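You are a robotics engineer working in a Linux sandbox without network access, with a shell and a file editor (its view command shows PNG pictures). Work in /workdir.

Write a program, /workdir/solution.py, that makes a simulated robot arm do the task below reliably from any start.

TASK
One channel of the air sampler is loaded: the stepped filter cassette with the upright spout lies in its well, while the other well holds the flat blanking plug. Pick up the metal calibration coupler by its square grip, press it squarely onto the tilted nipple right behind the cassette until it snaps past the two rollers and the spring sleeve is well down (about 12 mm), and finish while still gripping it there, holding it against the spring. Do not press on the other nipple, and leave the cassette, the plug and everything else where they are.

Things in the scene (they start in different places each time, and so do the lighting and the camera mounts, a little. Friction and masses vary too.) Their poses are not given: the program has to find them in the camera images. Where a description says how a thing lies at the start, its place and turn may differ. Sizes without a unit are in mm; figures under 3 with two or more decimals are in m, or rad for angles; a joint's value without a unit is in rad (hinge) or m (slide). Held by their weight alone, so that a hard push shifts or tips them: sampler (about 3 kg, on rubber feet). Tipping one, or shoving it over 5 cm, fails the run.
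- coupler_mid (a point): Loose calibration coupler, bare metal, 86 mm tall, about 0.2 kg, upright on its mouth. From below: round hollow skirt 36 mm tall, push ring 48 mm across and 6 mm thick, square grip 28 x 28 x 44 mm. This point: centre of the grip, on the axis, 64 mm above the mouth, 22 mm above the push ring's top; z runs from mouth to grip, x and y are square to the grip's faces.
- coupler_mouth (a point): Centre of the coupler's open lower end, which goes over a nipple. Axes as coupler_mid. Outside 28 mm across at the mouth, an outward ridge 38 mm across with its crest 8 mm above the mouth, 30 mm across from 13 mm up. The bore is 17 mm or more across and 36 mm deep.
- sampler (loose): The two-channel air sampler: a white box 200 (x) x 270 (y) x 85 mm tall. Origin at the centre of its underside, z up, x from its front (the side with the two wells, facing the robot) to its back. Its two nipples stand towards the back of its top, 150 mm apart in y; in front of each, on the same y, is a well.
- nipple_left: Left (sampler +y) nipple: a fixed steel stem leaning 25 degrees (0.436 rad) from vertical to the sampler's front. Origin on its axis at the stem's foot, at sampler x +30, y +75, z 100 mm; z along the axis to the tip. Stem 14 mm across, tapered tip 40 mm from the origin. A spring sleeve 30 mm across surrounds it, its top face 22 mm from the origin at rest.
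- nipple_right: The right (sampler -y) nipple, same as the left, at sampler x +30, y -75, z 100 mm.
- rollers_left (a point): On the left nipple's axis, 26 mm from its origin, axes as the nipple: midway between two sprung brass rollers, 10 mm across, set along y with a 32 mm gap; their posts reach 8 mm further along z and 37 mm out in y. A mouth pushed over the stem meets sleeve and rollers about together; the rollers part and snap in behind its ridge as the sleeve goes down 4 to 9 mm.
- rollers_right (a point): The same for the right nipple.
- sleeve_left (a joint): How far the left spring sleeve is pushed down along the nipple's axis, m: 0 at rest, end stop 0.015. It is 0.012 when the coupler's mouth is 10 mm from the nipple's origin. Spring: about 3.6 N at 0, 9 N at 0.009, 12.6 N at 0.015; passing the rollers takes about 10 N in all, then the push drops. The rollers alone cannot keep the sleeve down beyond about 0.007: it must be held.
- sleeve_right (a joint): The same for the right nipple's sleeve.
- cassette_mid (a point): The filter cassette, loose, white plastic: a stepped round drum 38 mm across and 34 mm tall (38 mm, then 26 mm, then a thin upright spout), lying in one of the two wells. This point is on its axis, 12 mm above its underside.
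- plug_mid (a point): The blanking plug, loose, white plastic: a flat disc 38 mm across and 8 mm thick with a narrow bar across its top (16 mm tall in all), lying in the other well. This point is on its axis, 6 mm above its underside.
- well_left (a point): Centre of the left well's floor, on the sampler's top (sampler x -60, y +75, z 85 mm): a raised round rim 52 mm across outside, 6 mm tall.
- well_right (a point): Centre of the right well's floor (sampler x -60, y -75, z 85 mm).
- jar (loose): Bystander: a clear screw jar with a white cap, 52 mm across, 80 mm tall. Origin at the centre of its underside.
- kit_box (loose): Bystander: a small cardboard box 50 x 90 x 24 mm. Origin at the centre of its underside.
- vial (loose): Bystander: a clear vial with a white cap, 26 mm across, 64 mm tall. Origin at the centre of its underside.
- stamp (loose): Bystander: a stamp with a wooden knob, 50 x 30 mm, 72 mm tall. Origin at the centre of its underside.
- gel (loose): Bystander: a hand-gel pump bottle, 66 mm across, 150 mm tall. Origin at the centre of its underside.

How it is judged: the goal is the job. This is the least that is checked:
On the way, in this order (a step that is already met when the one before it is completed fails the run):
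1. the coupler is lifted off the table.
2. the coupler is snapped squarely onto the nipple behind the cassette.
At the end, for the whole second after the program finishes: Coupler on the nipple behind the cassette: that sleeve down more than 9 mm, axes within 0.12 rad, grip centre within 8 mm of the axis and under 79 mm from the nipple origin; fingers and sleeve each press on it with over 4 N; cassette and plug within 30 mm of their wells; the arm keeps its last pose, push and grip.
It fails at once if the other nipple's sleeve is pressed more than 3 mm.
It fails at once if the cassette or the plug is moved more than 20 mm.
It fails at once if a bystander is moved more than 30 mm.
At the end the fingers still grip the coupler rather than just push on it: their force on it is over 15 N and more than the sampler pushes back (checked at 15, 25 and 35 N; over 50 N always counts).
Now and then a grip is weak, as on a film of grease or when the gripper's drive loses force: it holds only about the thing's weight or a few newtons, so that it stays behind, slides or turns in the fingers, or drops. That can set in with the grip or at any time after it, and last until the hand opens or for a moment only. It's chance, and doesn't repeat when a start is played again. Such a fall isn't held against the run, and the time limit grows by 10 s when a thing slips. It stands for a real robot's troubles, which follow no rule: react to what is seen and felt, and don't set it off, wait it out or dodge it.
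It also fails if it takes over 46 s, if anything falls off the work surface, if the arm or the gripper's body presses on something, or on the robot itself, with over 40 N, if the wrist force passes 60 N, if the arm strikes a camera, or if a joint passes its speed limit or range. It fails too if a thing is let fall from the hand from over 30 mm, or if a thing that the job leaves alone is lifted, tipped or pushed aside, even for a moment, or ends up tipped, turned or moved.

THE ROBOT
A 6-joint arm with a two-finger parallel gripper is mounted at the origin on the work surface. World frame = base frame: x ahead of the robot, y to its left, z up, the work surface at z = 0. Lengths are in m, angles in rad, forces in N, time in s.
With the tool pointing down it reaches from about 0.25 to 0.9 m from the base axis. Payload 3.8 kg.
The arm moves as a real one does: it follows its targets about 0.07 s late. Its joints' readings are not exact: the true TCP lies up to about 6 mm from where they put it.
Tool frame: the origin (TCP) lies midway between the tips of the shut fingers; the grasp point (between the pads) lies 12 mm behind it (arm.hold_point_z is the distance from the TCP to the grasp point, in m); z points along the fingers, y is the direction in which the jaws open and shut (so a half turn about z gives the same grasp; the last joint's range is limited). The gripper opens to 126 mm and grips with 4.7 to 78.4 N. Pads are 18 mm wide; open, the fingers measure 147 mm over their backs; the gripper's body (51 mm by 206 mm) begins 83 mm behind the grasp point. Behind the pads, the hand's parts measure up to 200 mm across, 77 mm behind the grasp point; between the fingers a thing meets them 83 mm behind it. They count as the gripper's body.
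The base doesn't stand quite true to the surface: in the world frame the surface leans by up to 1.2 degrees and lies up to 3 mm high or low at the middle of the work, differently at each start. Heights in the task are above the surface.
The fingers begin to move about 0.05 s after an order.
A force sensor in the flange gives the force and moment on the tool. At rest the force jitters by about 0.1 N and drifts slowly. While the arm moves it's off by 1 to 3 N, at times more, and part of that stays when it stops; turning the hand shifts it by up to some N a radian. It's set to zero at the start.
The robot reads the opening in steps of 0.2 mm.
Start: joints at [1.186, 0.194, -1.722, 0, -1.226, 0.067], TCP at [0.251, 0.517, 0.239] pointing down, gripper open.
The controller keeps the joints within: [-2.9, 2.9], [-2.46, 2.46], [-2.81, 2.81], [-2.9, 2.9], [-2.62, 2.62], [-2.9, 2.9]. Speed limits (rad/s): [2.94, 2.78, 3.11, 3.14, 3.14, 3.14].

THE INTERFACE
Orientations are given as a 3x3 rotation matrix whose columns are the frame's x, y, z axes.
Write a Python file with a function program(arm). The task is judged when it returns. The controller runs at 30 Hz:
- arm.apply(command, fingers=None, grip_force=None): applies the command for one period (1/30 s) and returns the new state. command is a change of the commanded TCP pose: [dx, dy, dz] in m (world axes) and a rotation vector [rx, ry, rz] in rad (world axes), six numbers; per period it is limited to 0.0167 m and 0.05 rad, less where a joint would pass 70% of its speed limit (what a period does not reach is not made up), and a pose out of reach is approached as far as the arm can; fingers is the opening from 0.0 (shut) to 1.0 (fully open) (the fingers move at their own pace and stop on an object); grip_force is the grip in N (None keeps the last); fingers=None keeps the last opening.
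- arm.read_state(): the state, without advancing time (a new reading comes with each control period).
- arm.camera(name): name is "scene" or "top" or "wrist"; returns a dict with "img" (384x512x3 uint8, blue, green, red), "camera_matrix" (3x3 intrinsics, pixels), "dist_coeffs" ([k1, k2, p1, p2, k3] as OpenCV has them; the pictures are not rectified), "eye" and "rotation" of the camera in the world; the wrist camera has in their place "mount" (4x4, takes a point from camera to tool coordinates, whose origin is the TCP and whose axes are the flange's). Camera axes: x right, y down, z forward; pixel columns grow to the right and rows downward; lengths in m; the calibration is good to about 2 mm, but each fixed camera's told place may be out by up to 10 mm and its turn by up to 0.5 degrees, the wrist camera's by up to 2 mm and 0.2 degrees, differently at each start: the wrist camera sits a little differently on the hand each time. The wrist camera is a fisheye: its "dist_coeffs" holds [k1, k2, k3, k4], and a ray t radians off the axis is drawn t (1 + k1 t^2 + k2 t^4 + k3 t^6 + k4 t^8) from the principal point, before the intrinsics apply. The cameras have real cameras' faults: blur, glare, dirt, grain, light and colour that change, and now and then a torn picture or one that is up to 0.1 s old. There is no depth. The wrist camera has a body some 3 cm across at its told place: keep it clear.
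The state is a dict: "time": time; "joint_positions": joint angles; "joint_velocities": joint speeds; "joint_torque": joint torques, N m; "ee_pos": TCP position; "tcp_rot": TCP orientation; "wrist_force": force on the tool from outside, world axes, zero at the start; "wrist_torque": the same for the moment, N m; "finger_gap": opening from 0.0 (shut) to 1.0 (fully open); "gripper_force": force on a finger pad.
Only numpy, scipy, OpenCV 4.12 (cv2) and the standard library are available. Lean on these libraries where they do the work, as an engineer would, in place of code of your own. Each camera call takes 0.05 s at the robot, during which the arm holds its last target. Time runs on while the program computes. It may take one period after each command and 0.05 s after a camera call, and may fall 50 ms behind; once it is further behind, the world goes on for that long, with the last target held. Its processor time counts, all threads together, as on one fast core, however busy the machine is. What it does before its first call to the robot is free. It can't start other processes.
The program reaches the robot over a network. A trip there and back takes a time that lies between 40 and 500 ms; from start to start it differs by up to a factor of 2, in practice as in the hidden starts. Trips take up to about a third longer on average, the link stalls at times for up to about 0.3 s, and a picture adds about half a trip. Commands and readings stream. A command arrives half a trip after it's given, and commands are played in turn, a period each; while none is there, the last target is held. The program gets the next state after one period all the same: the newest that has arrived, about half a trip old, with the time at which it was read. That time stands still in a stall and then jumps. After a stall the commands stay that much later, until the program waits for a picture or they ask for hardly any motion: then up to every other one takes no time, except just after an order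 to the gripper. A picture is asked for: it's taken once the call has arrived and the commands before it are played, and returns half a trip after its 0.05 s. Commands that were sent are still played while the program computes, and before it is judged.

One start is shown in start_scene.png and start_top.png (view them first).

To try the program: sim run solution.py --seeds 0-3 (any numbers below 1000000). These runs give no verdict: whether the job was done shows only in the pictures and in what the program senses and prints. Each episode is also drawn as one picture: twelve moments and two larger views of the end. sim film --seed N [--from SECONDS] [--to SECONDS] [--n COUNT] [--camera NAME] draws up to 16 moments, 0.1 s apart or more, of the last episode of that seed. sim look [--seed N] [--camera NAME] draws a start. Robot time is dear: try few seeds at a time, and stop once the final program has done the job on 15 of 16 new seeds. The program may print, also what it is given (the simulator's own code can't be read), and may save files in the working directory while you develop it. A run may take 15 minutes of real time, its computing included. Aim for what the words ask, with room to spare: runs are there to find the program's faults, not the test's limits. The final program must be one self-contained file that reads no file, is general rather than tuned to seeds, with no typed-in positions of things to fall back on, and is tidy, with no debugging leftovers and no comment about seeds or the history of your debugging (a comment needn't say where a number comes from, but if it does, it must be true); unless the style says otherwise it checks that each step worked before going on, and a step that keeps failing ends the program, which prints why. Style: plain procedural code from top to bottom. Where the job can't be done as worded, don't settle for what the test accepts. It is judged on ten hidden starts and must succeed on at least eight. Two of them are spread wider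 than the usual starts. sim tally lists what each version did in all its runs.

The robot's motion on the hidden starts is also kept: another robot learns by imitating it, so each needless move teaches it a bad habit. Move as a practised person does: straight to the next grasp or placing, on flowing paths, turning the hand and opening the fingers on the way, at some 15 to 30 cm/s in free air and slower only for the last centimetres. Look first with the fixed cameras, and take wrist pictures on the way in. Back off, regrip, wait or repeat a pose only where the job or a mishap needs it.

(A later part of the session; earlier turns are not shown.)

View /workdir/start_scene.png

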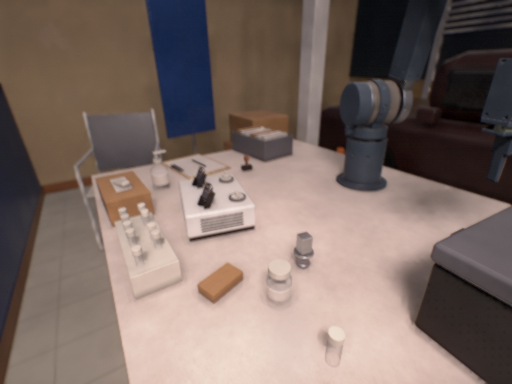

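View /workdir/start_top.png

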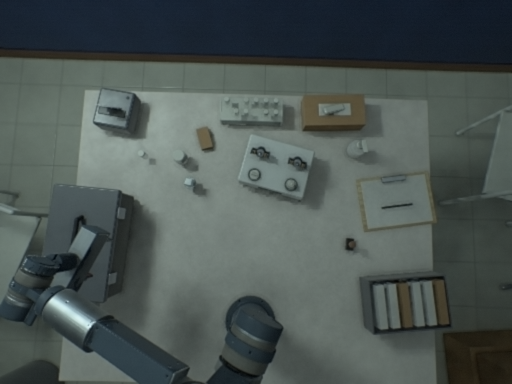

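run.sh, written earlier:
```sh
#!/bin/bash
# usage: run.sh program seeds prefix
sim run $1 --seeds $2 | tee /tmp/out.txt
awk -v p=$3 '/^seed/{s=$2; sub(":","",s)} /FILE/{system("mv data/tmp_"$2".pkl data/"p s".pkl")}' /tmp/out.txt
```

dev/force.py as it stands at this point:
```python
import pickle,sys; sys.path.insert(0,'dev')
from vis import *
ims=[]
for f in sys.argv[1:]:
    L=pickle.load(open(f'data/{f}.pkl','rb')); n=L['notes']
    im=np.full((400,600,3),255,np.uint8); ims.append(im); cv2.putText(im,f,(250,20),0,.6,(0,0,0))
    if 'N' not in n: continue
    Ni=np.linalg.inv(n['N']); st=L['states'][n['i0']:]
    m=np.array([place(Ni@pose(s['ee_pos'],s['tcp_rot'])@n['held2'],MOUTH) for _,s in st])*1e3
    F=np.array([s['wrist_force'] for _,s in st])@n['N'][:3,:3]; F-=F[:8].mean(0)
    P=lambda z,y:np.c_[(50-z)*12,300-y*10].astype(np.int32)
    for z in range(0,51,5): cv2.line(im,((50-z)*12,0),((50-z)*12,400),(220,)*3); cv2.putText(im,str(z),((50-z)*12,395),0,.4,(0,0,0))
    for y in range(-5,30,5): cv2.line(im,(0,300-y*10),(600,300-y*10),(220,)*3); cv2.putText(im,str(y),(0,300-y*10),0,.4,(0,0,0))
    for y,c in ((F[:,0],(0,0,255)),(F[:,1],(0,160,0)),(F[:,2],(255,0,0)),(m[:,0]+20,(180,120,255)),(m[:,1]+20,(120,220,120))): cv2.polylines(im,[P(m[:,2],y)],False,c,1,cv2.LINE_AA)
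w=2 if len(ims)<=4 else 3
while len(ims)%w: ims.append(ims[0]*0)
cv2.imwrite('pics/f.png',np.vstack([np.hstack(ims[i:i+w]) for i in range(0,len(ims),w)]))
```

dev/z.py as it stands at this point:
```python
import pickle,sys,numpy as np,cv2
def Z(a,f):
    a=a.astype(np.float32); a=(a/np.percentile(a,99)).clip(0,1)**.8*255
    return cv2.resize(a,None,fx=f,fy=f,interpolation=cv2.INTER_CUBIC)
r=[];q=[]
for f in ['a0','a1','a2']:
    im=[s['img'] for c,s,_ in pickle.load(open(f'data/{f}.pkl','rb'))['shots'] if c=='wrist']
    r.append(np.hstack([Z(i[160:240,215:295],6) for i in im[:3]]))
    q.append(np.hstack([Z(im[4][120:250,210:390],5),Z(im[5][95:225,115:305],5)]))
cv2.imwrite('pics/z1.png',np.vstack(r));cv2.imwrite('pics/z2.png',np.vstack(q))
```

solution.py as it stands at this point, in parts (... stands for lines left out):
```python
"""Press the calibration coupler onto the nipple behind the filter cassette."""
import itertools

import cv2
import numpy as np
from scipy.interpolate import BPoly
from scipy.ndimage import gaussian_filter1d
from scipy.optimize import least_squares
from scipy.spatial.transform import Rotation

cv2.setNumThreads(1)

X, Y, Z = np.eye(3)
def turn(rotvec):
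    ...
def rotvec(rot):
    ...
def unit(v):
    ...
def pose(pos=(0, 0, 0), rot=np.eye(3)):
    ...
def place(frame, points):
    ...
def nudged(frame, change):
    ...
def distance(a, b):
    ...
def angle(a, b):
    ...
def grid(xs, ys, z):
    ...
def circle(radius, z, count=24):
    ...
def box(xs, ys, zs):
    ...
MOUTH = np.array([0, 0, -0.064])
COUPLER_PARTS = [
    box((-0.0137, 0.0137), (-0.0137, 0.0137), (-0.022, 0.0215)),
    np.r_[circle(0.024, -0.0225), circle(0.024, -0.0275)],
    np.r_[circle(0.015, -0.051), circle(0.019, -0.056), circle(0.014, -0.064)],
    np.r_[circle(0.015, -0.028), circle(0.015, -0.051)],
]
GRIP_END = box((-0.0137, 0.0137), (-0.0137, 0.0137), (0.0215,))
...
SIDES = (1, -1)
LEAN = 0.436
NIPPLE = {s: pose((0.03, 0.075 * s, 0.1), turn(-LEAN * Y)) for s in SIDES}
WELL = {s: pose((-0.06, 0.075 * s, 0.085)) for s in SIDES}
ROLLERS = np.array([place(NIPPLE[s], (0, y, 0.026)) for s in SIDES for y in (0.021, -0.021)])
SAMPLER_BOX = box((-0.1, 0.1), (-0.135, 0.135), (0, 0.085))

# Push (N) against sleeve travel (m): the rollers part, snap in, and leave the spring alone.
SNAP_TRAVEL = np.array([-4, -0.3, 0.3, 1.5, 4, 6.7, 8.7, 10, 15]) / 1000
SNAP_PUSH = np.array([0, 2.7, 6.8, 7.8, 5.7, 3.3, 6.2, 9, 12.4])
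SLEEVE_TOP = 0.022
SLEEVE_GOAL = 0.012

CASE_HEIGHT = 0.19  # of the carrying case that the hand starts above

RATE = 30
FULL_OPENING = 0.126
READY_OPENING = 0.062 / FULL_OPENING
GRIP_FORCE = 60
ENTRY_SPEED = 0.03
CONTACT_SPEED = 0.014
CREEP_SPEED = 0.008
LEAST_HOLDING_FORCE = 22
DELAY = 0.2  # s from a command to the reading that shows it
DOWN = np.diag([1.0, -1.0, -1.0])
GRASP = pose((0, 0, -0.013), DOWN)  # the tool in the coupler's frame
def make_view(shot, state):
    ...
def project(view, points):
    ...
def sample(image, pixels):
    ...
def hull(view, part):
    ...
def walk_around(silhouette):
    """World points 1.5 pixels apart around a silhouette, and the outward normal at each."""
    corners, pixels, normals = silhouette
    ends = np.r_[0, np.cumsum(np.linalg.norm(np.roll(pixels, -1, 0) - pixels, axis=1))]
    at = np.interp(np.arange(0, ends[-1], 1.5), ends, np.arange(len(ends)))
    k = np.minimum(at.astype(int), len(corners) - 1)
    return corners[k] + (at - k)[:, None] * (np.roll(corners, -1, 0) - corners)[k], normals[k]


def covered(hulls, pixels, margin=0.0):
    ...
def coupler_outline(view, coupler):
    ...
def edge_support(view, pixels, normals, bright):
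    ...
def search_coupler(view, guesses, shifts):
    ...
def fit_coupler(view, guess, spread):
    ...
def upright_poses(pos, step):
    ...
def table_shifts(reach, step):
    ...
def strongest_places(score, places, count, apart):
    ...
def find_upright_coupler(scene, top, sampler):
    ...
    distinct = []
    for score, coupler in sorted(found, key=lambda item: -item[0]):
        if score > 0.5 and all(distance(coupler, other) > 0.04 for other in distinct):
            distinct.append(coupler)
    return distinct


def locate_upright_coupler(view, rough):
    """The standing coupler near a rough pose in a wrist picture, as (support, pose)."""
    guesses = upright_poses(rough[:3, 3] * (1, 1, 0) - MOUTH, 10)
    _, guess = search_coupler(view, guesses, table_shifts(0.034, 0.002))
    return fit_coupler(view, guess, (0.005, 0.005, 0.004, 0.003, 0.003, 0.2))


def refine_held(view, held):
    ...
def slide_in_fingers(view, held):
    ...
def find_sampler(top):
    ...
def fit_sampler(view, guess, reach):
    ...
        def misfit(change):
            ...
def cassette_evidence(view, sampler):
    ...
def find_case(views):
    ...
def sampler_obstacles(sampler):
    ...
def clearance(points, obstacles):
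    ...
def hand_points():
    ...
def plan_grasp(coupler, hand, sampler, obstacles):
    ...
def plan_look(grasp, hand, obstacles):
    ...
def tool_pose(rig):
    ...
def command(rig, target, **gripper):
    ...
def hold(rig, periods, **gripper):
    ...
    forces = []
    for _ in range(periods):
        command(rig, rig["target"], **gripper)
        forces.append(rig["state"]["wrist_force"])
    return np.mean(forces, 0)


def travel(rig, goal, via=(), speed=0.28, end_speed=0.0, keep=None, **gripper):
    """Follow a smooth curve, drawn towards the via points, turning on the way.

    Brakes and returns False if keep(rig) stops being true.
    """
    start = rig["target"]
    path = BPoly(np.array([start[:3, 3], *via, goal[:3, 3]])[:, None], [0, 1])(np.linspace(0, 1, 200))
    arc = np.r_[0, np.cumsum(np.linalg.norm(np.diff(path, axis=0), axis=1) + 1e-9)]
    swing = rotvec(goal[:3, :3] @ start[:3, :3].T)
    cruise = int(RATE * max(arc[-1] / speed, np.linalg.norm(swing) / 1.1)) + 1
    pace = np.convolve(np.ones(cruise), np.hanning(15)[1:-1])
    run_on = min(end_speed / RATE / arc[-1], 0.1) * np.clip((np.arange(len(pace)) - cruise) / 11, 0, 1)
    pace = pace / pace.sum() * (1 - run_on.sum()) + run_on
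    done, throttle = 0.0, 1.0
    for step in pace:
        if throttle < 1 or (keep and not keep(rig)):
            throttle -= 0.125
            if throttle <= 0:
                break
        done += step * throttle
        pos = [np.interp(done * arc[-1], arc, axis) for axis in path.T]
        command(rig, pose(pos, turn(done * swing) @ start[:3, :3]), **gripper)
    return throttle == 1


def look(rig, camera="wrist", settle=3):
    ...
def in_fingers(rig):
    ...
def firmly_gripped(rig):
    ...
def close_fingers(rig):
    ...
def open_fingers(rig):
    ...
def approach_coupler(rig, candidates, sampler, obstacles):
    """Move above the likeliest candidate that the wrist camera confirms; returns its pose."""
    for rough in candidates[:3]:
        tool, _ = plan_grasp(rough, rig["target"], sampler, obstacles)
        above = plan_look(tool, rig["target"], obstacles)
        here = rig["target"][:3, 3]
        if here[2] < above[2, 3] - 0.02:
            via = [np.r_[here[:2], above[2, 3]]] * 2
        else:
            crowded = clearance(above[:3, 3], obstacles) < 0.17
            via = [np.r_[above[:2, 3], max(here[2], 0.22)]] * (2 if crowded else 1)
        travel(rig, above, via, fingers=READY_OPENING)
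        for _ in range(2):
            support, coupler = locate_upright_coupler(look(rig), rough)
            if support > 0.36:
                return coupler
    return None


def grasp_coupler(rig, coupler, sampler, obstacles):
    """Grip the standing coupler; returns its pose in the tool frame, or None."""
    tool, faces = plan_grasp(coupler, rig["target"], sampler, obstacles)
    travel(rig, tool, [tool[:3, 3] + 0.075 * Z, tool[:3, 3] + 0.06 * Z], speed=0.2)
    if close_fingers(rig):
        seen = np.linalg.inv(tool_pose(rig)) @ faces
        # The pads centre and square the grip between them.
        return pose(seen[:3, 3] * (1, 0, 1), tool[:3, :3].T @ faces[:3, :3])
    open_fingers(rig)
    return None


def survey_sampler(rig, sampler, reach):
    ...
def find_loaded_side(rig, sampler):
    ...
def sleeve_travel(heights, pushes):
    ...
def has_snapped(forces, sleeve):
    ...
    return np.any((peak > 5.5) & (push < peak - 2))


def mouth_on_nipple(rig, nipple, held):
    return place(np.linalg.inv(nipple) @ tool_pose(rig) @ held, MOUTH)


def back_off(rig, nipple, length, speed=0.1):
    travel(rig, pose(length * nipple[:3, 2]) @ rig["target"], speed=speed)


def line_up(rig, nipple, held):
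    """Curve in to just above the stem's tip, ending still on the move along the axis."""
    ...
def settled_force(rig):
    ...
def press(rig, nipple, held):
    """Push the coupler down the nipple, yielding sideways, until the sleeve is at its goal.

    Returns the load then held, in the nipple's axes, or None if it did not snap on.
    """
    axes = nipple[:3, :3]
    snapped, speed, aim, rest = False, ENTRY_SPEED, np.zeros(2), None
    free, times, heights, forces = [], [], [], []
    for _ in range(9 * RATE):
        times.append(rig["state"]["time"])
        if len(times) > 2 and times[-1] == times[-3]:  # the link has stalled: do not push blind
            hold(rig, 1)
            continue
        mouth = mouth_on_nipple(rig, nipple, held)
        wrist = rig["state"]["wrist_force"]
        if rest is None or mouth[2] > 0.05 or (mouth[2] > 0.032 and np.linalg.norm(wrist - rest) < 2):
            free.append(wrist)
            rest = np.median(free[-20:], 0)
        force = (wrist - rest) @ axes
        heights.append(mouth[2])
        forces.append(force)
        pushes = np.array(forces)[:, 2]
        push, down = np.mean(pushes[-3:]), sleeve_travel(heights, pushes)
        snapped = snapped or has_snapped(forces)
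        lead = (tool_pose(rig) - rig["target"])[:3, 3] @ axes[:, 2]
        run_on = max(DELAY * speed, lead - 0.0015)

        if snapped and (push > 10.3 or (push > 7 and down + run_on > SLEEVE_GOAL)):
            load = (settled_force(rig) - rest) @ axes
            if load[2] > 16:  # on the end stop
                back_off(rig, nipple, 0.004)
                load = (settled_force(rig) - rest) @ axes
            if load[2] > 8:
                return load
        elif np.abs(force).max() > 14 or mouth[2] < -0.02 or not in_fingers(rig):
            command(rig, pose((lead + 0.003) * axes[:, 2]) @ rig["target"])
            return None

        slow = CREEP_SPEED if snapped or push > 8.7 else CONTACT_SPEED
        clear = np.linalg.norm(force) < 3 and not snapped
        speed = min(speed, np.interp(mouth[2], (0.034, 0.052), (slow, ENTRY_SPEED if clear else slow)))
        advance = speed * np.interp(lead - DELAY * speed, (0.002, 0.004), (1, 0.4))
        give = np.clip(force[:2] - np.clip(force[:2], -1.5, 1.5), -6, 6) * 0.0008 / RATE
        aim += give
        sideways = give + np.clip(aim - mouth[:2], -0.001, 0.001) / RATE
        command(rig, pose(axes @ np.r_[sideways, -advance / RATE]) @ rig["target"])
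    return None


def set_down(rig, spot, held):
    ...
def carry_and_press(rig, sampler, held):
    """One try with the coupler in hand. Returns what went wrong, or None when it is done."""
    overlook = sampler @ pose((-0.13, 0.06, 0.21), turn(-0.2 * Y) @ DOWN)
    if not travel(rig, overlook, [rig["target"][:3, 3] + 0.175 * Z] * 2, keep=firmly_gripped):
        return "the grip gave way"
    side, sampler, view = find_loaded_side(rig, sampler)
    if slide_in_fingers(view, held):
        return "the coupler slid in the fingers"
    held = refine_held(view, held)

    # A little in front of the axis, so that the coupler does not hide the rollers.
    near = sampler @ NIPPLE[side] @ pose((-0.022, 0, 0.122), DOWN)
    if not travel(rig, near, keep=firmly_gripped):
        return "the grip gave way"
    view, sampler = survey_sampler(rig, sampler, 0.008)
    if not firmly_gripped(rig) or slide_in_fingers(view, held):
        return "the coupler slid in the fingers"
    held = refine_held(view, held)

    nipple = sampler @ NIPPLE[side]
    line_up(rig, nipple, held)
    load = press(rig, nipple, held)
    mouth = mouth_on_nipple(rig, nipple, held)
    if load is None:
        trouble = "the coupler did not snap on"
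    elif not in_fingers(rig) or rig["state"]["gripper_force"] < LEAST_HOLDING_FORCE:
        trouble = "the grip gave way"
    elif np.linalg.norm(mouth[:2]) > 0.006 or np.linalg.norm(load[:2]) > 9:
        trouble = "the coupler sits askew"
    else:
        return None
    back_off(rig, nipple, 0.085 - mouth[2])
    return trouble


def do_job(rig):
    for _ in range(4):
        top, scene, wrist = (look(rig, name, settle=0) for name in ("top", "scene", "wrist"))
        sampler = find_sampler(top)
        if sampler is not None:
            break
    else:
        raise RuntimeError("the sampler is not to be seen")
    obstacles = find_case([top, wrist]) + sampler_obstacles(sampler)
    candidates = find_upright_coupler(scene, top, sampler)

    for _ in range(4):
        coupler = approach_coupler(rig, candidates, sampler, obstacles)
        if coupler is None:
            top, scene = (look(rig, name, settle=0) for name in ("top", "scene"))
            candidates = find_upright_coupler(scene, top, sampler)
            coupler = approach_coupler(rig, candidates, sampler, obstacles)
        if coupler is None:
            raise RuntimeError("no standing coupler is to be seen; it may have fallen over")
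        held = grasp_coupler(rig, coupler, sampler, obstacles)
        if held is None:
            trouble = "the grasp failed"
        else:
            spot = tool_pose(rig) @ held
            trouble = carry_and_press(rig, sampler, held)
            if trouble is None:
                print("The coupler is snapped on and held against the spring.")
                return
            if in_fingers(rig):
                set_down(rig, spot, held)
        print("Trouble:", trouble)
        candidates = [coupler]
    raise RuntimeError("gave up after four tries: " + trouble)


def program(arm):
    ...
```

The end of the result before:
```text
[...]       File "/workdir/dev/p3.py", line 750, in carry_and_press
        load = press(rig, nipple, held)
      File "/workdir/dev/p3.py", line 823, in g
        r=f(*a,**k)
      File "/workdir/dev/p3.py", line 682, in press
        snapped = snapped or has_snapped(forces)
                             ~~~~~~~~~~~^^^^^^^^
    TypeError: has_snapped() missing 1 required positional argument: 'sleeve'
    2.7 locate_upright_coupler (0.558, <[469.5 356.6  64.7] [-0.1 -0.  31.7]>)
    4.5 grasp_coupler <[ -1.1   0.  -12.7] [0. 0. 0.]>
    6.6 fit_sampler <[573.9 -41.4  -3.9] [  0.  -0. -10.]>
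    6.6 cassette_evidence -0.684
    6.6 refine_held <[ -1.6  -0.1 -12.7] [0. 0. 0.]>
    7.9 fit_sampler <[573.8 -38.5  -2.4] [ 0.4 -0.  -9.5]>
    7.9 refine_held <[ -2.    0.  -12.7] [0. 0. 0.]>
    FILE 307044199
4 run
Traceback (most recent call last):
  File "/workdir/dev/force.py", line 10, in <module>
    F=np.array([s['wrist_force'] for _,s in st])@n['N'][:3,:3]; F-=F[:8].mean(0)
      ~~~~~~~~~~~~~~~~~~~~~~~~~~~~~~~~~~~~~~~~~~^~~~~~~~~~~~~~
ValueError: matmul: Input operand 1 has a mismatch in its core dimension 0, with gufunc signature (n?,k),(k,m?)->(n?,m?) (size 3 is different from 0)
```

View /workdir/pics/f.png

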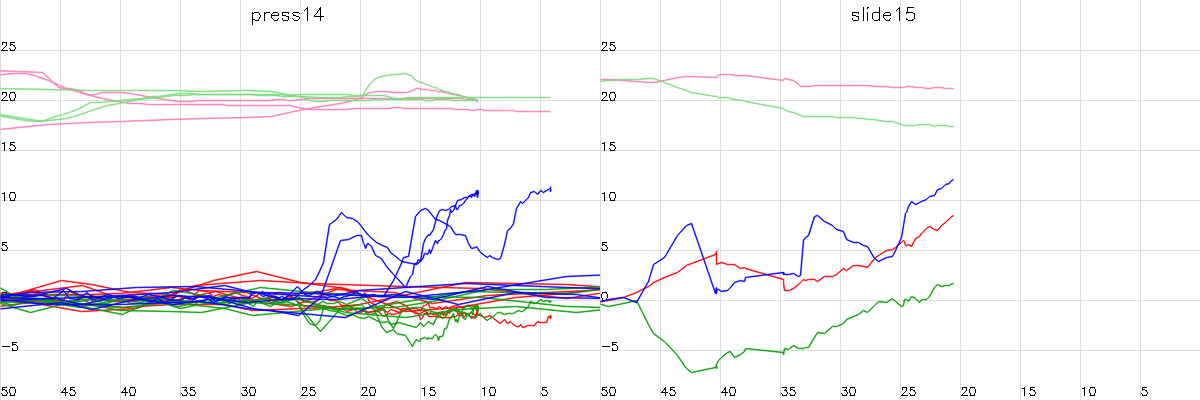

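```bash
cd /workdir; python3 - <<'E'
s=open('solution.py').read()
def rep(a,b):
    global s
    assert a in s,a
    s=s.replace(a,b)
rep("has_snapped(forces)\n","has_snapped(forces, down)\n")
rep("end_speed=0.0, keep=None","end_speed=0.0, early=0.0, keep=None")
rep("    Brakes and returns False if","    early (-1 to 1) moves the turning towards the path's end or its start.\n    Brakes and returns False if")
rep("np.linalg.norm(swing) / 1.1))","np.linalg.norm(swing) * (1 + abs(early)) / 1.3))")
rep('''        command(rig, pose(pos, turn(done * swing) @ start[:3, :3]), **gripper)''','''        turned = done + early * done * (1 - done)
        command(rig, pose(pos, turn(turned * swing) @ start[:3, :3]), **gripper)''')
rep("0.06 * Z], speed=0.2)","0.06 * Z], speed=0.2, early=1)")
rep('''    if not travel(rig, overlook, [rig["target"][:3, 3] + 0.175 * Z] * 2, keep''','''    lifted = rig["target"][:3, 3] + 0.175 * Z
    if not travel(rig, overlook, [lifted] * 2, early=-0.6, keep''')
rep("support > 0.36","support > 0.3")
open('solution.py','w').write(s)
E
cat > dev/replay.py <<'E'
import sys,pickle; sys.path.insert(0,'.')
from solution import *
np.set_printoptions(precision=1,suppress=True)
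class A:
    def __init__(s,st): s.st=st; s.i=0
    def apply(s,c,**k): s.i=min(s.i+1,len(s.st)-1); return s.st[s.i][1]
for f in sys.argv[1:]:
    L=pickle.load(open(f'data/{f}.pkl','rb')); n=L['notes']; st=L['states'][n['i0']:]
    st=st[np.argmax([mouth_on_nipple(dict(state=s),n['N'],n['held2'])[2]<.058 for _,s in st]):]
    rig=dict(arm=A(st),state=st[0][1]); rig['target']=tool_pose(rig)
    print(f,press(rig,n['N'],n['held2']),mouth_on_nipple(rig,n['N'],n['held2'])*1e3)
E
python3 dev/t7.py | head -5; python3 dev/replay.py d8 d9 d10 d12 d13 stay7 slide15 c4 c5 c6 c7 c8 c9
cat > dev/fits.py <<'E'
import sys,pickle; sys.path.insert(0,'.')
from solution import *
ims=[]
for f in sys.argv[1:]:
    L=pickle.load(open(f'data/{f}.pkl','rb')); c=[c for c in L['calls'] if c[0]=='locate_upright_coupler'][0]; _,sh,s=L['shots'][c[1]]; v=make_view(sh,s)
    sup,C=locate_upright_coupler(v,c[2][0]); h,k=30,6; c=project(v,C[:3,3]-.015*Z).astype(int); a=cv2.getRectSubPix(v['image'],(2*h+1,2*h+1),tuple(map(float,c)))
    a=cv2.resize(((a/np.percentile(a,99)).clip(0,1)*255).astype(np.uint8),None,fx=k,fy=k,interpolation=cv2.INTER_CUBIC)
    for p in (project(v,coupler_outline(v,C)[0])-c+h+.5)*k-.5: cv2.circle(a,tuple(np.round(p).astype(int).tolist()),1,(0,0,255),-1)
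    cv2.putText(a,f+' %.2f'%sup,(5,20),0,.6,(255,0,0)); ims.append(a)
cv2.imwrite('pics/z1.png',np.vstack([np.hstack(ims[i:i+4]) for i in range(0,len(ims),4)]))
E
cat solution.py dev/wrap.py > dev/p3.py; dev/run.sh dev/p3.py 6-7 e | grep -v 'drawn\|slide_in.*0.000'; python3 dev/force.py e6 e7; python3 dev/fits.py e{4..7}
```

View /workdir/pics/f.png

View /workdir/pics/z1.png

```text
250 [ 0.023 -0.001  0.004  0.009  0.023  0.282  0.141  0.07 ]
[[ 0.023 -0.001  0.007  0.009  0.071  0.419  0.399  0.09 ]
 [ 0.041  0.012  0.004  0.01   0.063  0.461  0.404  0.082]
 [ 0.025  0.01   0.005  0.011  0.065  0.292  0.415  0.084]
 [ 0.041  0.011  0.011  0.01   0.054  0.304  0.425  0.073]
d8 [-1.4 -0.6 10.2] [ 0.2 -0.4 11. ]
d9 [-1.  -2.6 10.5] [ 0.5  0.5 11.2]
d10 [-1.  -0.6 10.8] [ 0.3 -0.   8.3]
d12 [ 0.6  1.2 10. ] [-0.1 -0.7 13.9]
d13 [-0.7 -0.5  9.7] [0.2 0.6 9.7]
stay7 [-6.7  2.4 12.3] [-1.7 -2.9  0.5]
slide15 [ 8.3  1.8 12. ] [ 1.1 -2.6 20.5]
c4 None [0.7 1.2 5.7]
c5 None [2.1 0.  4.7]
c6 None [-1.3 -1.1 -3.3]
c7 None [ -1.9 -10.4  -3.3]
c8 [ 8.5  0.  12.8] [ 7.1 -0.1 13.1]
c9 [-6.1  0.7 37.3] [2.7 0.1 3.5]
seed 6: ran (13.47 s, 0.44 s of it while the program computed)
  peaks (forces smoothed over 0.04 s; joint_speed as a share of its limit): {'wrist_N': 8.4, 'joint_speed': 0.39}
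  printed:
    2.7 locate_upright_coupler (0.360, <[542.9 428.1  63.1] [-0.  -0.1 42.4]>)
    4.3 grasp_coupler <[  0.3   0.  -12.9] [0. 0. 0.]>
    6.8 fit_sampler <[647.8 -82.4  -4. ] [-0.   0.  -4.8]>
    6.8 cassette_evidence 0.535
    6.8 refine_held <[  0.3   0.2 -12.9] [0. 0. 0.]>
    7.8 fit_sampler <[647.2 -82.   -3.4] [ 0.3 -0.  -4.2]>
    7.8 refine_held <[  0.2   0.3 -12.9] [0. 0. 0.]>
    12.1 press [-0.57  1.16 10.4 ]
    The coupler is snapped on and held against the spring.
    END sleeve 12.3 mouth [0.33 0.02 7.33] F [-0.57  1.16 10.4 ] grip 60
    FILE 383353257
seed 7: ran (13.95 s, 0.39 s of it while the program computed)
  peaks (forces smoothed over 0.04 s; joint_speed as a share of its limit): {'wrist_N': 9.53, 'joint_speed': 0.21}
  printed:
    2.7 locate_upright_coupler (0.558, <[469.5 356.6  64.7] [-0.1 -0.  31.7]>)
    4.5 grasp_coupler <[ -1.1   0.  -12.7] [0. 0. 0.]>
    6.6 fit_sampler <[574.  -41.4  -3.9] [ 0.1 -0.  -9.9]>
    6.6 cassette_evidence -0.688
    6.6 refine_held <[ -1.6  -0.2 -12.7] [0. 0. 0.]>
    7.9 fit_sampler <[573.9 -38.3  -2.3] [ 0.4 -0.  -9.5]>
    7.9 refine_held <[ -2.   -0.1 -12.7] [0. 0. 0.]>
    12.6 press [-2.73 -1.54 10.2 ]
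    The coupler is snapped on and held against the spring.
    END sleeve 12.3 mouth [ 1.45 -0.69  5.23] F [-2.73 -1.54 10.2 ] grip 60
    FILE 307044199
2 run
```

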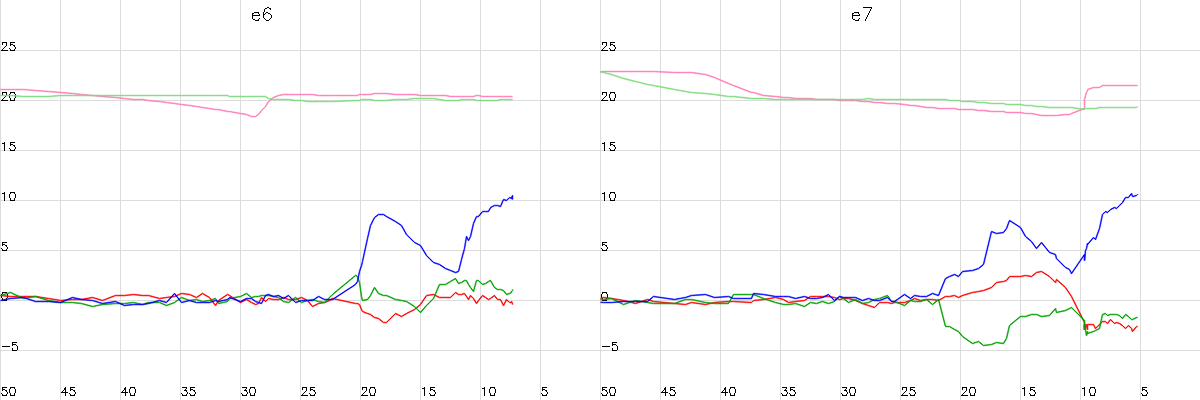

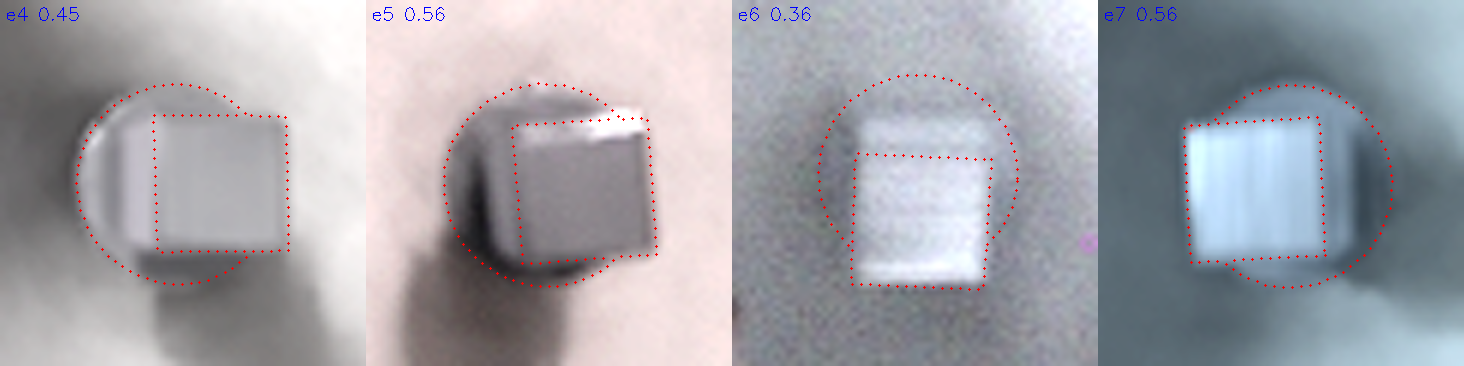

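```bash
cd /workdir; python3 - <<'E'
s=open('solution.py').read()
def rep(a,b):
    global s
    assert a in s,a
    s=s.replace(a,b)
rep('''            if load[2] > 16:  # on the end stop
                back_off(rig, nipple, 0.004)
                load = (settled_force(rig) - rest) @ axes
            if load[2] > 8:
                return load
''','''            for _ in range(2):
                if load[2] > END_STOP_PUSH:
                    back_off(rig, nipple, 0.004)
                    load = (settled_force(rig) - rest) @ axes
            if load[2] > 8:
                return load if load[2] < END_STOP_PUSH else None
''')
rep("SLEEVE_TOP = 0.022\n","END_STOP_PUSH = 15\n")
rep('''    else:
        return None
    back_off''','''    else:
        print(f"Snapped onto the {'left' if side > 0 else 'right'} nipple: pushing with"
              f" {load[2]:.1f} N, side load {np.linalg.norm(load[:2]):.1f} N,"
              f" grip {rig['state']['gripper_force']:.0f} N.")
        return None
    back_off''')
rep('''                print("The coupler is snapped on and held against the spring.")\n''','')
rep('''"""Press the calibration coupler onto the nipple behind the filter cassette."""''','''"""Press the calibration coupler onto the nipple behind the filter cassette.

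The fixed cameras place the sampler and the coupler roughly. Wrist pictures on the way refine
both and tell the cassette from the plug. The press is guided and checked by the wrist force.
After a mishap the coupler is stood back on the table and gripped afresh; it is never let go
on the nipple, where the spring can throw it off. Lengths are in m, forces in N.
"""''')
rep("def back_off(rig, nipple, length, speed=0.1):","def back_off(rig, nipple, length):"); rep('@ rig["target"], speed=speed)','@ rig["target"], speed=0.1)')
rep("    ends = np.r_[0, np.cumsum(np.linalg.norm(np.roll(pixels","    ends = np.r_[0, np.cumsum(np.linalg.norm(np.roll(pixels")
open('solution.py','w').write(s)
E
python3 dev/replay.py d8 c9; sed -n '60,135p;275,440p;505,830p' solution.py; awk 'length>105' solution.py
```

```text
d8 [-1.4 -0.6 10.2] [ 0.2 -0.4 11. ]
c9 None [2.7 0.1 3.5]
def grid(xs, ys, z):
    x, y = np.meshgrid(xs, ys, indexing="ij")
    return np.dstack([x, y, np.full_like(x, z)])


def circle(radius, z, count=24):
    a = np.arange(count) * 2 * np.pi / count
    return np.c_[radius * np.cos(a), radius * np.sin(a), np.full(count, z)]


def box(xs, ys, zs):
    return np.array(list(itertools.product(xs, ys, zs)))


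# The coupler as convex parts; its frame lies at the centre of the grip.
MOUTH = np.array([0, 0, -0.064])
COUPLER_PARTS = [
    box((-0.0137, 0.0137), (-0.0137, 0.0137), (-0.022, 0.0215)),
    np.r_[circle(0.024, -0.0225), circle(0.024, -0.0275)],
    np.r_[circle(0.015, -0.051), circle(0.019, -0.056), circle(0.014, -0.064)],
    np.r_[circle(0.015, -0.028), circle(0.015, -0.051)],
]
GRIP_END = box((-0.0137, 0.0137), (-0.0137, 0.0137), (0.0215,))

# The sampler; side is +1 for the left channel and -1 for the right.
SIDES = (1, -1)
LEAN = 0.436
NIPPLE = {s: pose((0.03, 0.075 * s, 0.1), turn(-LEAN * Y)) for s in SIDES}
WELL = {s: pose((-0.06, 0.075 * s, 0.085)) for s in SIDES}
ROLLERS = np.array([place(NIPPLE[s], (0, y, 0.026)) for s in SIDES for y in (0.021, -0.021)])
SAMPLER_BOX = box((-0.1, 0.1), (-0.135, 0.135), (0, 0.085))

# Push (N) against sleeve travel (m): the rollers part, snap in, and leave the spring alone.
SNAP_TRAVEL = np.array([-4, -0.3, 0.3, 1.5, 4, 6.7, 8.7, 10, 15]) / 1000
SNAP_PUSH = np.array([0, 2.7, 6.8, 7.8, 5.7, 3.3, 6.2, 9, 12.4])
END_STOP_PUSH = 15
SLEEVE_GOAL = 0.012

CASE_HEIGHT = 0.19  # of the carrying case that the hand starts above

RATE = 30
FULL_OPENING = 0.126
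READY_OPENING = 0.062 / FULL_OPENING
GRIP_FORCE = 60
ENTRY_SPEED = 0.03
CONTACT_SPEED = 0.014
CREEP_SPEED = 0.008
LEAST_HOLDING_FORCE = 22
DELAY = 0.2  # s from a command to the reading that shows it
DOWN = np.diag([1.0, -1.0, -1.0])
GRASP = pose((0, 0, -0.013), DOWN)  # the tool in the coupler's frame


# ----------------------------------------------------------------- cameras

def make_view(shot, state):
    """A picture with its camera's pose and the parts of the hand that hide some of it."""
    image = shot["img"]
    median = cv2.medianBlur(image, 3)
    image = np.where(cv2.absdiff(image, median) > 30, median, image).astype(np.float32)
    gray = cv2.GaussianBlur(cv2.cvtColor(image, cv2.COLOR_BGR2GRAY), (0, 0), 0.6)
    view = dict(image=image, gray=gray, log=np.log(gray + 8), matrix=shot["camera_matrix"],
                dist=shot["dist_coeffs"], fisheye="mount" in shot, hand=[])
    view["slope"] = np.dstack([cv2.Sobel(view["log"], -1, 1 - i, i, scale=1 / 8) for i in (0, 1)])
    if not view["fisheye"]:
        view["pose"] = pose(shot["eye"], shot["rotation"])
        return view
    view["tool"] = tool = pose(state["ee_pos"], state["tcp_rot"])
    view["pose"] = tool @ shot["mount"]
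    half = state["finger_gap"] * FULL_OPENING / 2
    parts = [box((-0.026, 0.026), (y - 0.035, y + 0.035), (-0.11, -0.094)) for y in (-0.07, 0, 0.07)]
    for s in SIDES:
        parts.append(box((-0.011, 0.011), (s * (half - 0.001), s * (half + 0.012)), (-0.04, 0.002)))
        parts.append(box((-0.015, 0.015), (s * (half + 0.002), s * (half + 0.03)), (-0.09, -0.035)))
    view["hand"] = [hull(view, place(tool, part)) for part in parts]
    return view
        score[max(i[0] - apart, 0):i[0] + apart + 1, max(i[1] - apart, 0):i[1] + apart + 1] = -9
    return peaks


def find_upright_coupler(scene, top, sampler):
    """Likely poses of the standing coupler from the fixed cameras, best first."""
    behind_sampler = [hull(scene, place(sampler, SAMPLER_BOX))]
    tiles = []
    for spot in grid(np.arange(0.24, 0.8, 0.088), np.arange(-0.35, 0.46, 0.088), 0).reshape(-1, 3):
        sight = spot - scene["pose"][:3, 3]
        guess = pose(spot - MOUTH, turn((np.arctan2(sight[1], sight[0]) + 0.3) * Z))
        support, coupler = search_coupler(scene, [guess], table_shifts(0.044, 0.004))
        if not covered(behind_sampler, project(scene, place(coupler, MOUTH))):
            # Clutter matches a far, small outline by chance more easily than a near one.
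            tiles.append((support, 0.2 * np.linalg.norm(sight), coupler))
    found = []
    for _, chance, coupler in sorted(tiles, key=lambda tile: tile[1] - tile[0])[:6]:
        guesses = upright_poses(coupler[:3, 3], 15)
        from_side, coupler = search_coupler(scene, guesses, table_shifts(0.008, 0.002))
        from_above, overhead = search_coupler(top, [coupler], table_shifts(0.024, 0.003))
        points, normals, _ = coupler_outline(scene, coupler)
        outside = sample(scene["log"], project(scene, points) + 4 * normals)
        core = box((-0.007, 0.007), (-0.007, 0.007), np.linspace(-0.055, 0.015, 8))
        inside = sample(scene["log"], project(scene, place(coupler, core)))
        darker = np.mean(outside[:, None] > inside + 0.05)
        coupler[:3, 3] += (overhead - coupler)[:3, 3] / 3
        found.append((from_side - chance + 0.25 * from_above + 0.3 * darker, coupler))
    distinct = []
    for score, coupler in sorted(found, key=lambda item: -item[0]):
        if score > 0.5 and all(distance(coupler, other) > 0.04 for other in distinct):
            distinct.append(coupler)
    return distinct


def locate_upright_coupler(view, rough):
    """The standing coupler near a rough pose in a wrist picture, as (support, pose)."""
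    guesses = upright_poses(rough[:3, 3] * (1, 1, 0) - MOUTH, 10)
    _, guess = search_coupler(view, guesses, table_shifts(0.034, 0.002))
    return fit_coupler(view, guess, (0.005, 0.005, 0.004, 0.003, 0.003, 0.2))


def refine_held(view, held):
    """Correct the coupler's sideways place in the tool frame from its outline."""
    support, coupler = fit_coupler(view, view["tool"] @ held, (4e-4, 4e-4, 1e-4, 1e-3, 1e-3, 1e-2))
    seen = np.linalg.inv(view["tool"]) @ coupler
    trust = np.interp(support, (0.3, 0.6), (0, 0.6))
    return pose(trust * np.clip((seen - held)[:3, 3], -0.002, 0.002)) @ held


def slide_in_fingers(view, held):
    """How far the coupler has slid out, from the near edge of the grip's end; 0 if it has not."""
    slides = np.arange(-0.02, 0.034, 0.001)
    edge = np.linspace((0.0122, -0.009, 0.0215), (0.0122, 0.009, 0.0215), 19)
    lines = place(view["tool"] @ held, edge - slides[:, None, None] * Z)
    rise = np.gradient(sample(view["log"], project(view, lines)).mean(1))
    sharpness = np.abs(rise - gaussian_filter1d(rise, 5))
    at_home = sharpness[(slides > -0.008) & (slides < 0.007)].max()
    elsewhere = sharpness * ((slides > 0.008) & (slides < 0.026))
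    return slides[elsewhere.argmax()] if elsewhere.max() > 1.5 * at_home + 0.001 else 0.0


# ------------------------------------------------------ seeing the sampler

def find_sampler(top):
    """Rough pose from above: two dark rims 150 mm apart with a dark nipple behind each."""
    plane = grid(np.arange(0.2, 0.95, 0.003), np.arange(-0.55, 0.55, 0.003), 0.09)
    flat = sample(top["log"], project(top, plane))
    span = np.arange(-11, 12) * 0.003
    radius = np.linalg.norm(grid(span, span, 0), axis=2)
    rim = -np.exp(-0.5 * ((radius - 0.0235) / 0.004) ** 2).astype(np.float32)
    match = cv2.matchTemplate(flat, rim, cv2.TM_CCOEFF_NORMED)
    rims = strongest_places(match, plane[11:-11, 11:-11], 12, 8)
    bar = np.linspace((0, -0.03, 0.02), (0, 0.03, 0.02), 9)
    blank = np.linspace((-0.08, 0, 0.085), (0.08, 0, 0.085), 9)
    best, best_score = None, 0.6
    for (left_match, left), (right_match, right) in itertools.permutations(rims, 2):
        if abs(np.linalg.norm(left - right) - 0.15) > 0.01:
            continue
        y = unit(left - right)
        x = np.cross(y, Z)
        sampler = pose((left + right) / 2 * (1, 1, 0) + 0.06 * x, np.c_[x, y, Z])
        white = np.median(sample(top["log"], project(top, place(sampler, blank))))
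        dark = max(sample(top["log"], project(top, place(sampler @ NIPPLE[s], bar))).mean() for s in SIDES)
        score = min(left_match, right_match) + min(white - dark, 0.5)
        if white - dark > 0.15 and score > best_score:
            best, best_score = sampler, score
    return best


def fit_sampler(view, guess, reach):
    """Refine the sampler's pose on its four brass rollers; None if they are not seen."""
    blue, green, red = cv2.split(cv2.GaussianBlur(view["image"], (0, 0), 0.7))
    blank = grid(np.linspace(-0.02, 0.08, 6), np.linspace(-0.02, 0.02, 4), 0.085).reshape(-1, 3)
    white = np.median(sample(view["image"], project(view, place(guess, blank))), 0) + 1
    blue, red = blue / white[0], red / white[2]
    brass = np.clip((red - blue) / (red + blue + 0.3), 0, None)
    shifts = table_shifts(reach, 0.002)
    best = -1
    for yaw in np.arange(-0.08, 0.081, 0.02):
        turned = guess @ pose(rot=turn(yaw * Z))
        score = np.sqrt(sample(brass, project(view, place(turned, ROLLERS) + shifts[:, None]))).sum(1)
        for aside in (0.016 * X, -0.016 * X, 0.012 * Y, -0.012 * Y):
            around = project(view, place(turned, ROLLERS + aside) + shifts[:, None])
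            score -= np.sqrt(sample(brass, around)).sum(1) / 4
        if score.max() > best:
            best, sampler = score.max(), pose(shifts[score.argmax()]) @ turned
    window = grid(np.linspace(-0.012, 0.012, 25), np.linspace(-0.009, 0.009, 19), 0).reshape(-1, 3)
    window = window @ NIPPLE[1][:3, :3].T
    spread = np.array([0.01, 0.01, 0.005, 0.01, 0.001, 0.1])
    start = sampler
    for _ in range(3):
        pixels = project(view, place(sampler, ROLLERS[:, None] + window))
        colour = sample(brass, pixels)
        peak = colour.max(1, keepdims=True) + 1e-6
        weight = np.clip(colour / peak - 0.35, 0, 0.35) + 1e-9
        centres = (pixels * weight[..., None]).sum(1) / weight.sum(1, keepdims=True)

        def misfit(change):
            error = project(view, place(nudged(start, change * spread), ROLLERS)) - centres
            return np.r_[error.ravel() / 0.3, change]

        fit = least_squares(misfit, np.zeros(6), method="lm")
        sampler = nudged(start, fit.x * spread)
    return sampler if peak.min() > 0.06 and np.abs(fit.fun).max() < 6 else None


def cassette_evidence(view, sampler):
    """Positive if the cassette lies in the left well, negative if in the right.

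    Edges on the plug all run along its bar; those on the round cassette run every way.
    """
    span = np.arange(-20, 21) * 0.001
    patch = grid(span, span, 0.014)
    middle = np.linalg.norm(patch[..., :2], axis=2) < 0.0125
    evidence = 0
    for side in SIDES:
        flat = sample(view["log"], project(view, place(sampler @ WELL[side], patch)))
        along_x, along_y = np.gradient(flat)
        slope = (along_x + 1j * along_y)[middle]
        evidence -= side * abs(np.sum(slope ** 2 / (abs(slope) + 1e-6))) / (abs(slope).sum() + 1e-6)
    return evidence


# --------------------------------------------------------- planning a grasp

def find_case(views):
    """The tall case under the start pose, from its lid's corner; a list of obstacle boxes."""
    best, best_score = [], 0.45
    for yaw in np.radians(np.arange(-15, 16, 2.5)):
        plane = grid(np.arange(0.05, 0.8, 0.003), np.arange(0.25, 0.85, 0.003), CASE_HEIGHT)
        plane = plane @ turn(yaw * Z).T
        sides = []
        for view in views:
            along_x, along_y = np.abs(np.gradient(sample(view["log"], project(view, plane))))
            edge = np.tanh((along_y - along_x) / 0.03)
            sides.append(cv2.blur(edge, (1, 70), anchor=(0, 69), borderType=cv2.BORDER_CONSTANT))
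            sides.append(cv2.blur(-edge, (50, 1), anchor=(0, 0), borderType=cv2.BORDER_CONSTANT))
        score = np.mean([cv2.dilate(side, np.ones((5, 5))) for side in sides], 0)
        if score.max() > best_score:
            corner = plane[np.unravel_index(score.argmax(), score.shape)]
            best_score = score.max()
            best = [(pose(corner, turn(yaw * Z)), (-0.45, -0.01, -CASE_HEIGHT), (0.008, 0.3, 0.005))]
    return best


def sampler_obstacles(sampler):
    for _ in range(periods):
        command(rig, rig["target"], **gripper)
        forces.append(rig["state"]["wrist_force"])
    return np.mean(forces, 0)


def travel(rig, goal, via=(), speed=0.28, end_speed=0.0, early=0.0, keep=None, **gripper):
    """Follow a smooth curve, drawn towards the via points, turning on the way.

    early (-1 to 1) moves the turning towards the path's end or its start.
    Brakes and returns False if keep(rig) stops being true.
    """
    start = rig["target"]
    path = BPoly(np.array([start[:3, 3], *via, goal[:3, 3]])[:, None], [0, 1])(np.linspace(0, 1, 200))
    arc = np.r_[0, np.cumsum(np.linalg.norm(np.diff(path, axis=0), axis=1) + 1e-9)]
    swing = rotvec(goal[:3, :3] @ start[:3, :3].T)
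    cruise = int(RATE * max(arc[-1] / speed, np.linalg.norm(swing) * (1 + abs(early)) / 1.3)) + 1
    pace = np.convolve(np.ones(cruise), np.hanning(15)[1:-1])
    run_on = min(end_speed / RATE / arc[-1], 0.1) * np.clip((np.arange(len(pace)) - cruise) / 11, 0, 1)
    pace = pace / pace.sum() * (1 - run_on.sum()) + run_on
    done, throttle = 0.0, 1.0
    for step in pace:
        if throttle < 1 or (keep and not keep(rig)):
            throttle -= 0.125
            if throttle <= 0:
                break
        done += step * throttle
        pos = [np.interp(done * arc[-1], arc, axis) for axis in path.T]
        turned = done + early * done * (1 - done)
        command(rig, pose(pos, turn(turned * swing) @ start[:3, :3]), **gripper)
    return throttle == 1


def look(rig, camera="wrist", settle=3):
    if settle:
        hold(rig, settle)
    shot = rig["arm"].camera(camera)
    rig["state"] = rig["arm"].read_state()
    at_rest = np.abs(rig["state"]["joint_velocities"]).max() < 0.02
    reached = tool_pose(rig)
    if at_rest and (distance(reached, rig["target"]) > 0.008 or angle(reached, rig["target"]) > 0.03):
        rig["target"] = reached  # the controller has cut commands short
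    return make_view(shot, rig["state"])


def in_fingers(rig):
    return 0.024 < rig["state"]["finger_gap"] * FULL_OPENING < 0.031


def firmly_gripped(rig):
    return in_fingers(rig) and rig["state"]["gripper_force"] > 0.85 * GRIP_FORCE


def close_fingers(rig):
    for _ in range(RATE):
        hold(rig, 1, fingers=0.0, grip_force=GRIP_FORCE)
        if firmly_gripped(rig):
            return True
    return False


def open_fingers(rig):
    for _ in range(RATE):
        hold(rig, 1, fingers=READY_OPENING)
        if rig["state"]["finger_gap"] > 0.8 * READY_OPENING:
            return


# ------------------------------------------------------------------- steps

def approach_coupler(rig, candidates, sampler, obstacles):
    """Move above the likeliest candidate that the wrist camera confirms; returns its pose."""
    for rough in candidates[:3]:
        tool, _ = plan_grasp(rough, rig["target"], sampler, obstacles)
        above = plan_look(tool, rig["target"], obstacles)
        here = rig["target"][:3, 3]
        if here[2] < above[2, 3] - 0.02:
            via = [np.r_[here[:2], above[2, 3]]] * 2
        else:
            crowded = clearance(above[:3, 3], obstacles) < 0.17
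            via = [np.r_[above[:2, 3], max(here[2], 0.22)]] * (2 if crowded else 1)
        travel(rig, above, via, fingers=READY_OPENING)
        for _ in range(2):
            support, coupler = locate_upright_coupler(look(rig), rough)
            if support > 0.3:
                return coupler
    return None


def grasp_coupler(rig, coupler, sampler, obstacles):
    """Grip the standing coupler; returns its pose in the tool frame, or None."""
    tool, faces = plan_grasp(coupler, rig["target"], sampler, obstacles)
    travel(rig, tool, [tool[:3, 3] + 0.075 * Z, tool[:3, 3] + 0.06 * Z], speed=0.2, early=1)
    if close_fingers(rig):
        seen = np.linalg.inv(tool_pose(rig)) @ faces
        # The pads centre and square the grip between them.
        return pose(seen[:3, 3] * (1, 0, 1), tool[:3, :3].T @ faces[:3, :3])
    open_fingers(rig)
    return None


def survey_sampler(rig, sampler, reach):
    """Returns a wrist picture and the sampler's pose refined in it."""
    for _ in range(4):
        view = look(rig)
        refined = fit_sampler(view, sampler, reach)
        if refined is not None:
            return view, refined
    raise RuntimeError("the wrist camera cannot make out the sampler's rollers")


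def find_loaded_side(rig, sampler):
    evidence = 0
    for _ in range(4):
        view, sampler = survey_sampler(rig, sampler, 0.03)
        evidence += cassette_evidence(view, sampler)
        if abs(evidence) > 0.15:
            return (1 if evidence > 0 else -1), sampler, view
    raise RuntimeError("cannot tell the cassette from the plug")


def sleeve_travel(heights, pushes):
    """How far the sleeve is down, if the latest pushes follow the snap's force curve; else 0."""
    heights, pushes = np.array(heights), np.array(pushes)
    recent = heights < heights[-1] + 0.014
    options = np.arange(-0.005, 0.016, 0.0001)
    expected = np.interp(options[:, None] - (heights[recent] - heights[-1]), SNAP_TRAVEL, SNAP_PUSH)
    error = expected - pushes[recent]
    error -= np.clip(error.mean(1, keepdims=True), -1.5, 1.5)  # the sensor's offset and friction
    misfit = np.minimum(np.abs(error), 3).mean(1)
    return options[misfit.argmin()] if misfit.min() < 1.0 else 0.0


def has_snapped(forces, sleeve):
    """Whether the push has risen over the rollers and then dropped.

    Slipping off the stem's tip drops it too, but with a large side load and off the curve.
    """
    x, y, push = gaussian_filter1d(forces, 1, axis=0).T
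    peak = np.maximum.accumulate(push * ((np.hypot(x, y) < 0.85 * push) | (sleeve > 0.005)))
    return np.any((peak > 5.5) & (push < peak - 2))


def mouth_on_nipple(rig, nipple, held):
    return place(np.linalg.inv(nipple) @ tool_pose(rig) @ held, MOUTH)


def back_off(rig, nipple, length):
    travel(rig, pose(length * nipple[:3, 2]) @ rig["target"], speed=0.1)


def line_up(rig, nipple, held):
    """Curve in to just above the stem's tip, ending still on the move along the axis."""
    near, far = (nipple @ pose(z * Z - MOUTH) @ np.linalg.inv(held) for z in (0.053, 0.063))
    travel(rig, near, [far[:3, 3]] * 2, speed=0.1, end_speed=ENTRY_SPEED)


def settled_force(rig):
    hold(rig, 6)
    return hold(rig, 4)


def press(rig, nipple, held):
    """Push the coupler down the nipple, yielding sideways, until the sleeve is at its goal.

    Returns the load then held, in the nipple's axes, or None if it did not snap on.
    """
    axes = nipple[:3, :3]
    snapped, speed, aim, rest = False, ENTRY_SPEED, np.zeros(2), None
    free, times, heights, forces = [], [], [], []
    for _ in range(9 * RATE):
        times.append(rig["state"]["time"])
        if len(times) > 2 and times[-1] == times[-3]:  # the link has stalled: do not push blind
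            hold(rig, 1)
            continue
        mouth = mouth_on_nipple(rig, nipple, held)
        wrist = rig["state"]["wrist_force"]
        if rest is None or mouth[2] > 0.05 or (mouth[2] > 0.032 and np.linalg.norm(wrist - rest) < 2):
            free.append(wrist)
            rest = np.median(free[-20:], 0)
        force = (wrist - rest) @ axes
        heights.append(mouth[2])
        forces.append(force)
        pushes = np.array(forces)[:, 2]
        push, down = np.mean(pushes[-3:]), sleeve_travel(heights, pushes)
        snapped = snapped or has_snapped(forces, down)
        lead = (tool_pose(rig) - rig["target"])[:3, 3] @ axes[:, 2]
        run_on = max(DELAY * speed, lead - 0.0015)

        if snapped and (push > 10.3 or (push > 7 and down + run_on > SLEEVE_GOAL)):
            load = (settled_force(rig) - rest) @ axes
            for _ in range(2):
                if load[2] > END_STOP_PUSH:
                    back_off(rig, nipple, 0.004)
                    load = (settled_force(rig) - rest) @ axes
            if load[2] > 8:
                return load if load[2] < END_STOP_PUSH else None
        elif np.abs(force).max() > 14 or mouth[2] < -0.02 or not in_fingers(rig):
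            command(rig, pose((lead + 0.003) * axes[:, 2]) @ rig["target"])
            return None

        slow = CREEP_SPEED if snapped or push > 8.7 else CONTACT_SPEED
        clear = np.linalg.norm(force) < 3 and not snapped
        speed = min(speed, np.interp(mouth[2], (0.034, 0.052), (slow, ENTRY_SPEED if clear else slow)))
        advance = speed * np.interp(lead - DELAY * speed, (0.002, 0.004), (1, 0.4))
        give = np.clip(force[:2] - np.clip(force[:2], -1.5, 1.5), -6, 6) * 0.0008 / RATE
        aim += give
        sideways = give + np.clip(aim - mouth[:2], -0.001, 0.001) / RATE
        command(rig, pose(axes @ np.r_[sideways, -advance / RATE]) @ rig["target"])
    return None


def set_down(rig, spot, held):
    """Stand the coupler back where it came from and let go.

    It may have slid out of the fingers a way, so the table is found by touch.
    """
    lowest = spot @ np.linalg.inv(held)
    above = pose(np.clip((rig["target"] - lowest)[2, 3], 0, 0.03) * Z) @ lowest
    far = np.linalg.norm((above - rig["target"])[:2, 3]) > 0.04
    via = [np.r_[frame[:2, 3], 0.25] for frame in (rig["target"], above, above)] if far else []
    if not travel(rig, above, via, end_speed=CONTACT_SPEED, keep=in_fingers):
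        return
    forces = []
    while rig["target"][2, 3] > lowest[2, 3] - 0.001:
        forces.append(rig["state"]["wrist_force"][2])
        if forces[-1] > np.median(forces) + 4:
            command(rig, pose(0.004 * Z) @ rig["target"], fingers=READY_OPENING)
            break
        command(rig, pose(-CONTACT_SPEED / RATE * Z) @ rig["target"])
    open_fingers(rig)


def carry_and_press(rig, sampler, held):
    """One try with the coupler in hand. Returns what went wrong, or None when it is done."""
    overlook = sampler @ pose((-0.13, 0.06, 0.21), turn(-0.2 * Y) @ DOWN)
    lifted = rig["target"][:3, 3] + 0.175 * Z
    if not travel(rig, overlook, [lifted] * 2, early=-0.6, keep=firmly_gripped):
        return "the grip gave way"
    side, sampler, view = find_loaded_side(rig, sampler)
    if slide_in_fingers(view, held):
        return "the coupler slid in the fingers"
    held = refine_held(view, held)

    # A little in front of the axis, so that the coupler does not hide the rollers.
    near = sampler @ NIPPLE[side] @ pose((-0.022, 0, 0.122), DOWN)
    if not travel(rig, near, keep=firmly_gripped):
        return "the grip gave way"
    view, sampler = survey_sampler(rig, sampler, 0.008)
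    if not firmly_gripped(rig) or slide_in_fingers(view, held):
        return "the coupler slid in the fingers"
    held = refine_held(view, held)

    nipple = sampler @ NIPPLE[side]
    line_up(rig, nipple, held)
    load = press(rig, nipple, held)
    mouth = mouth_on_nipple(rig, nipple, held)
    if load is None:
        trouble = "the coupler did not snap on"
    elif not in_fingers(rig) or rig["state"]["gripper_force"] < LEAST_HOLDING_FORCE:
        trouble = "the grip gave way"
    elif np.linalg.norm(mouth[:2]) > 0.006 or np.linalg.norm(load[:2]) > 9:
        trouble = "the coupler sits askew"
    else:
        print(f"Snapped onto the {'left' if side > 0 else 'right'} nipple: pushing with"
              f" {load[2]:.1f} N, side load {np.linalg.norm(load[:2]):.1f} N,"
              f" grip {rig['state']['gripper_force']:.0f} N.")
        return None
    back_off(rig, nipple, 0.085 - mouth[2])
    return trouble


def do_job(rig):
    for _ in range(4):
        top, scene, wrist = (look(rig, name, settle=0) for name in ("top", "scene", "wrist"))
        sampler = find_sampler(top)
        if sampler is not None:
            break
    else:
        raise RuntimeError("the sampler is not to be seen")
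    obstacles = find_case([top, wrist]) + sampler_obstacles(sampler)
    candidates = find_upright_coupler(scene, top, sampler)

    for _ in range(4):
        coupler = approach_coupler(rig, candidates, sampler, obstacles)
        if coupler is None:
            top, scene = (look(rig, name, settle=0) for name in ("top", "scene"))
            candidates = find_upright_coupler(scene, top, sampler)
            coupler = approach_coupler(rig, candidates, sampler, obstacles)
        if coupler is None:
            raise RuntimeError("no standing coupler is to be seen; it may have fallen over")
        held = grasp_coupler(rig, coupler, sampler, obstacles)
        if held is None:
            trouble = "the grasp failed"
        else:
            spot = tool_pose(rig) @ held
            trouble = carry_and_press(rig, sampler, held)
            if trouble is None:
                return
            if in_fingers(rig):
                set_down(rig, spot, held)
        print("Trouble:", trouble)
        candidates = [coupler]
    raise RuntimeError("gave up after four tries: " + trouble)


def program(arm):
    rig = dict(arm=arm, state=arm.read_state())
    rig["target"] = tool_pose(rig)
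    try:
        do_job(rig)
    except RuntimeError as reason:
        print("Stopped:", reason)
        dark = max(sample(top["log"], project(top, place(sampler @ NIPPLE[s], bar))).mean() for s in SIDES)
```

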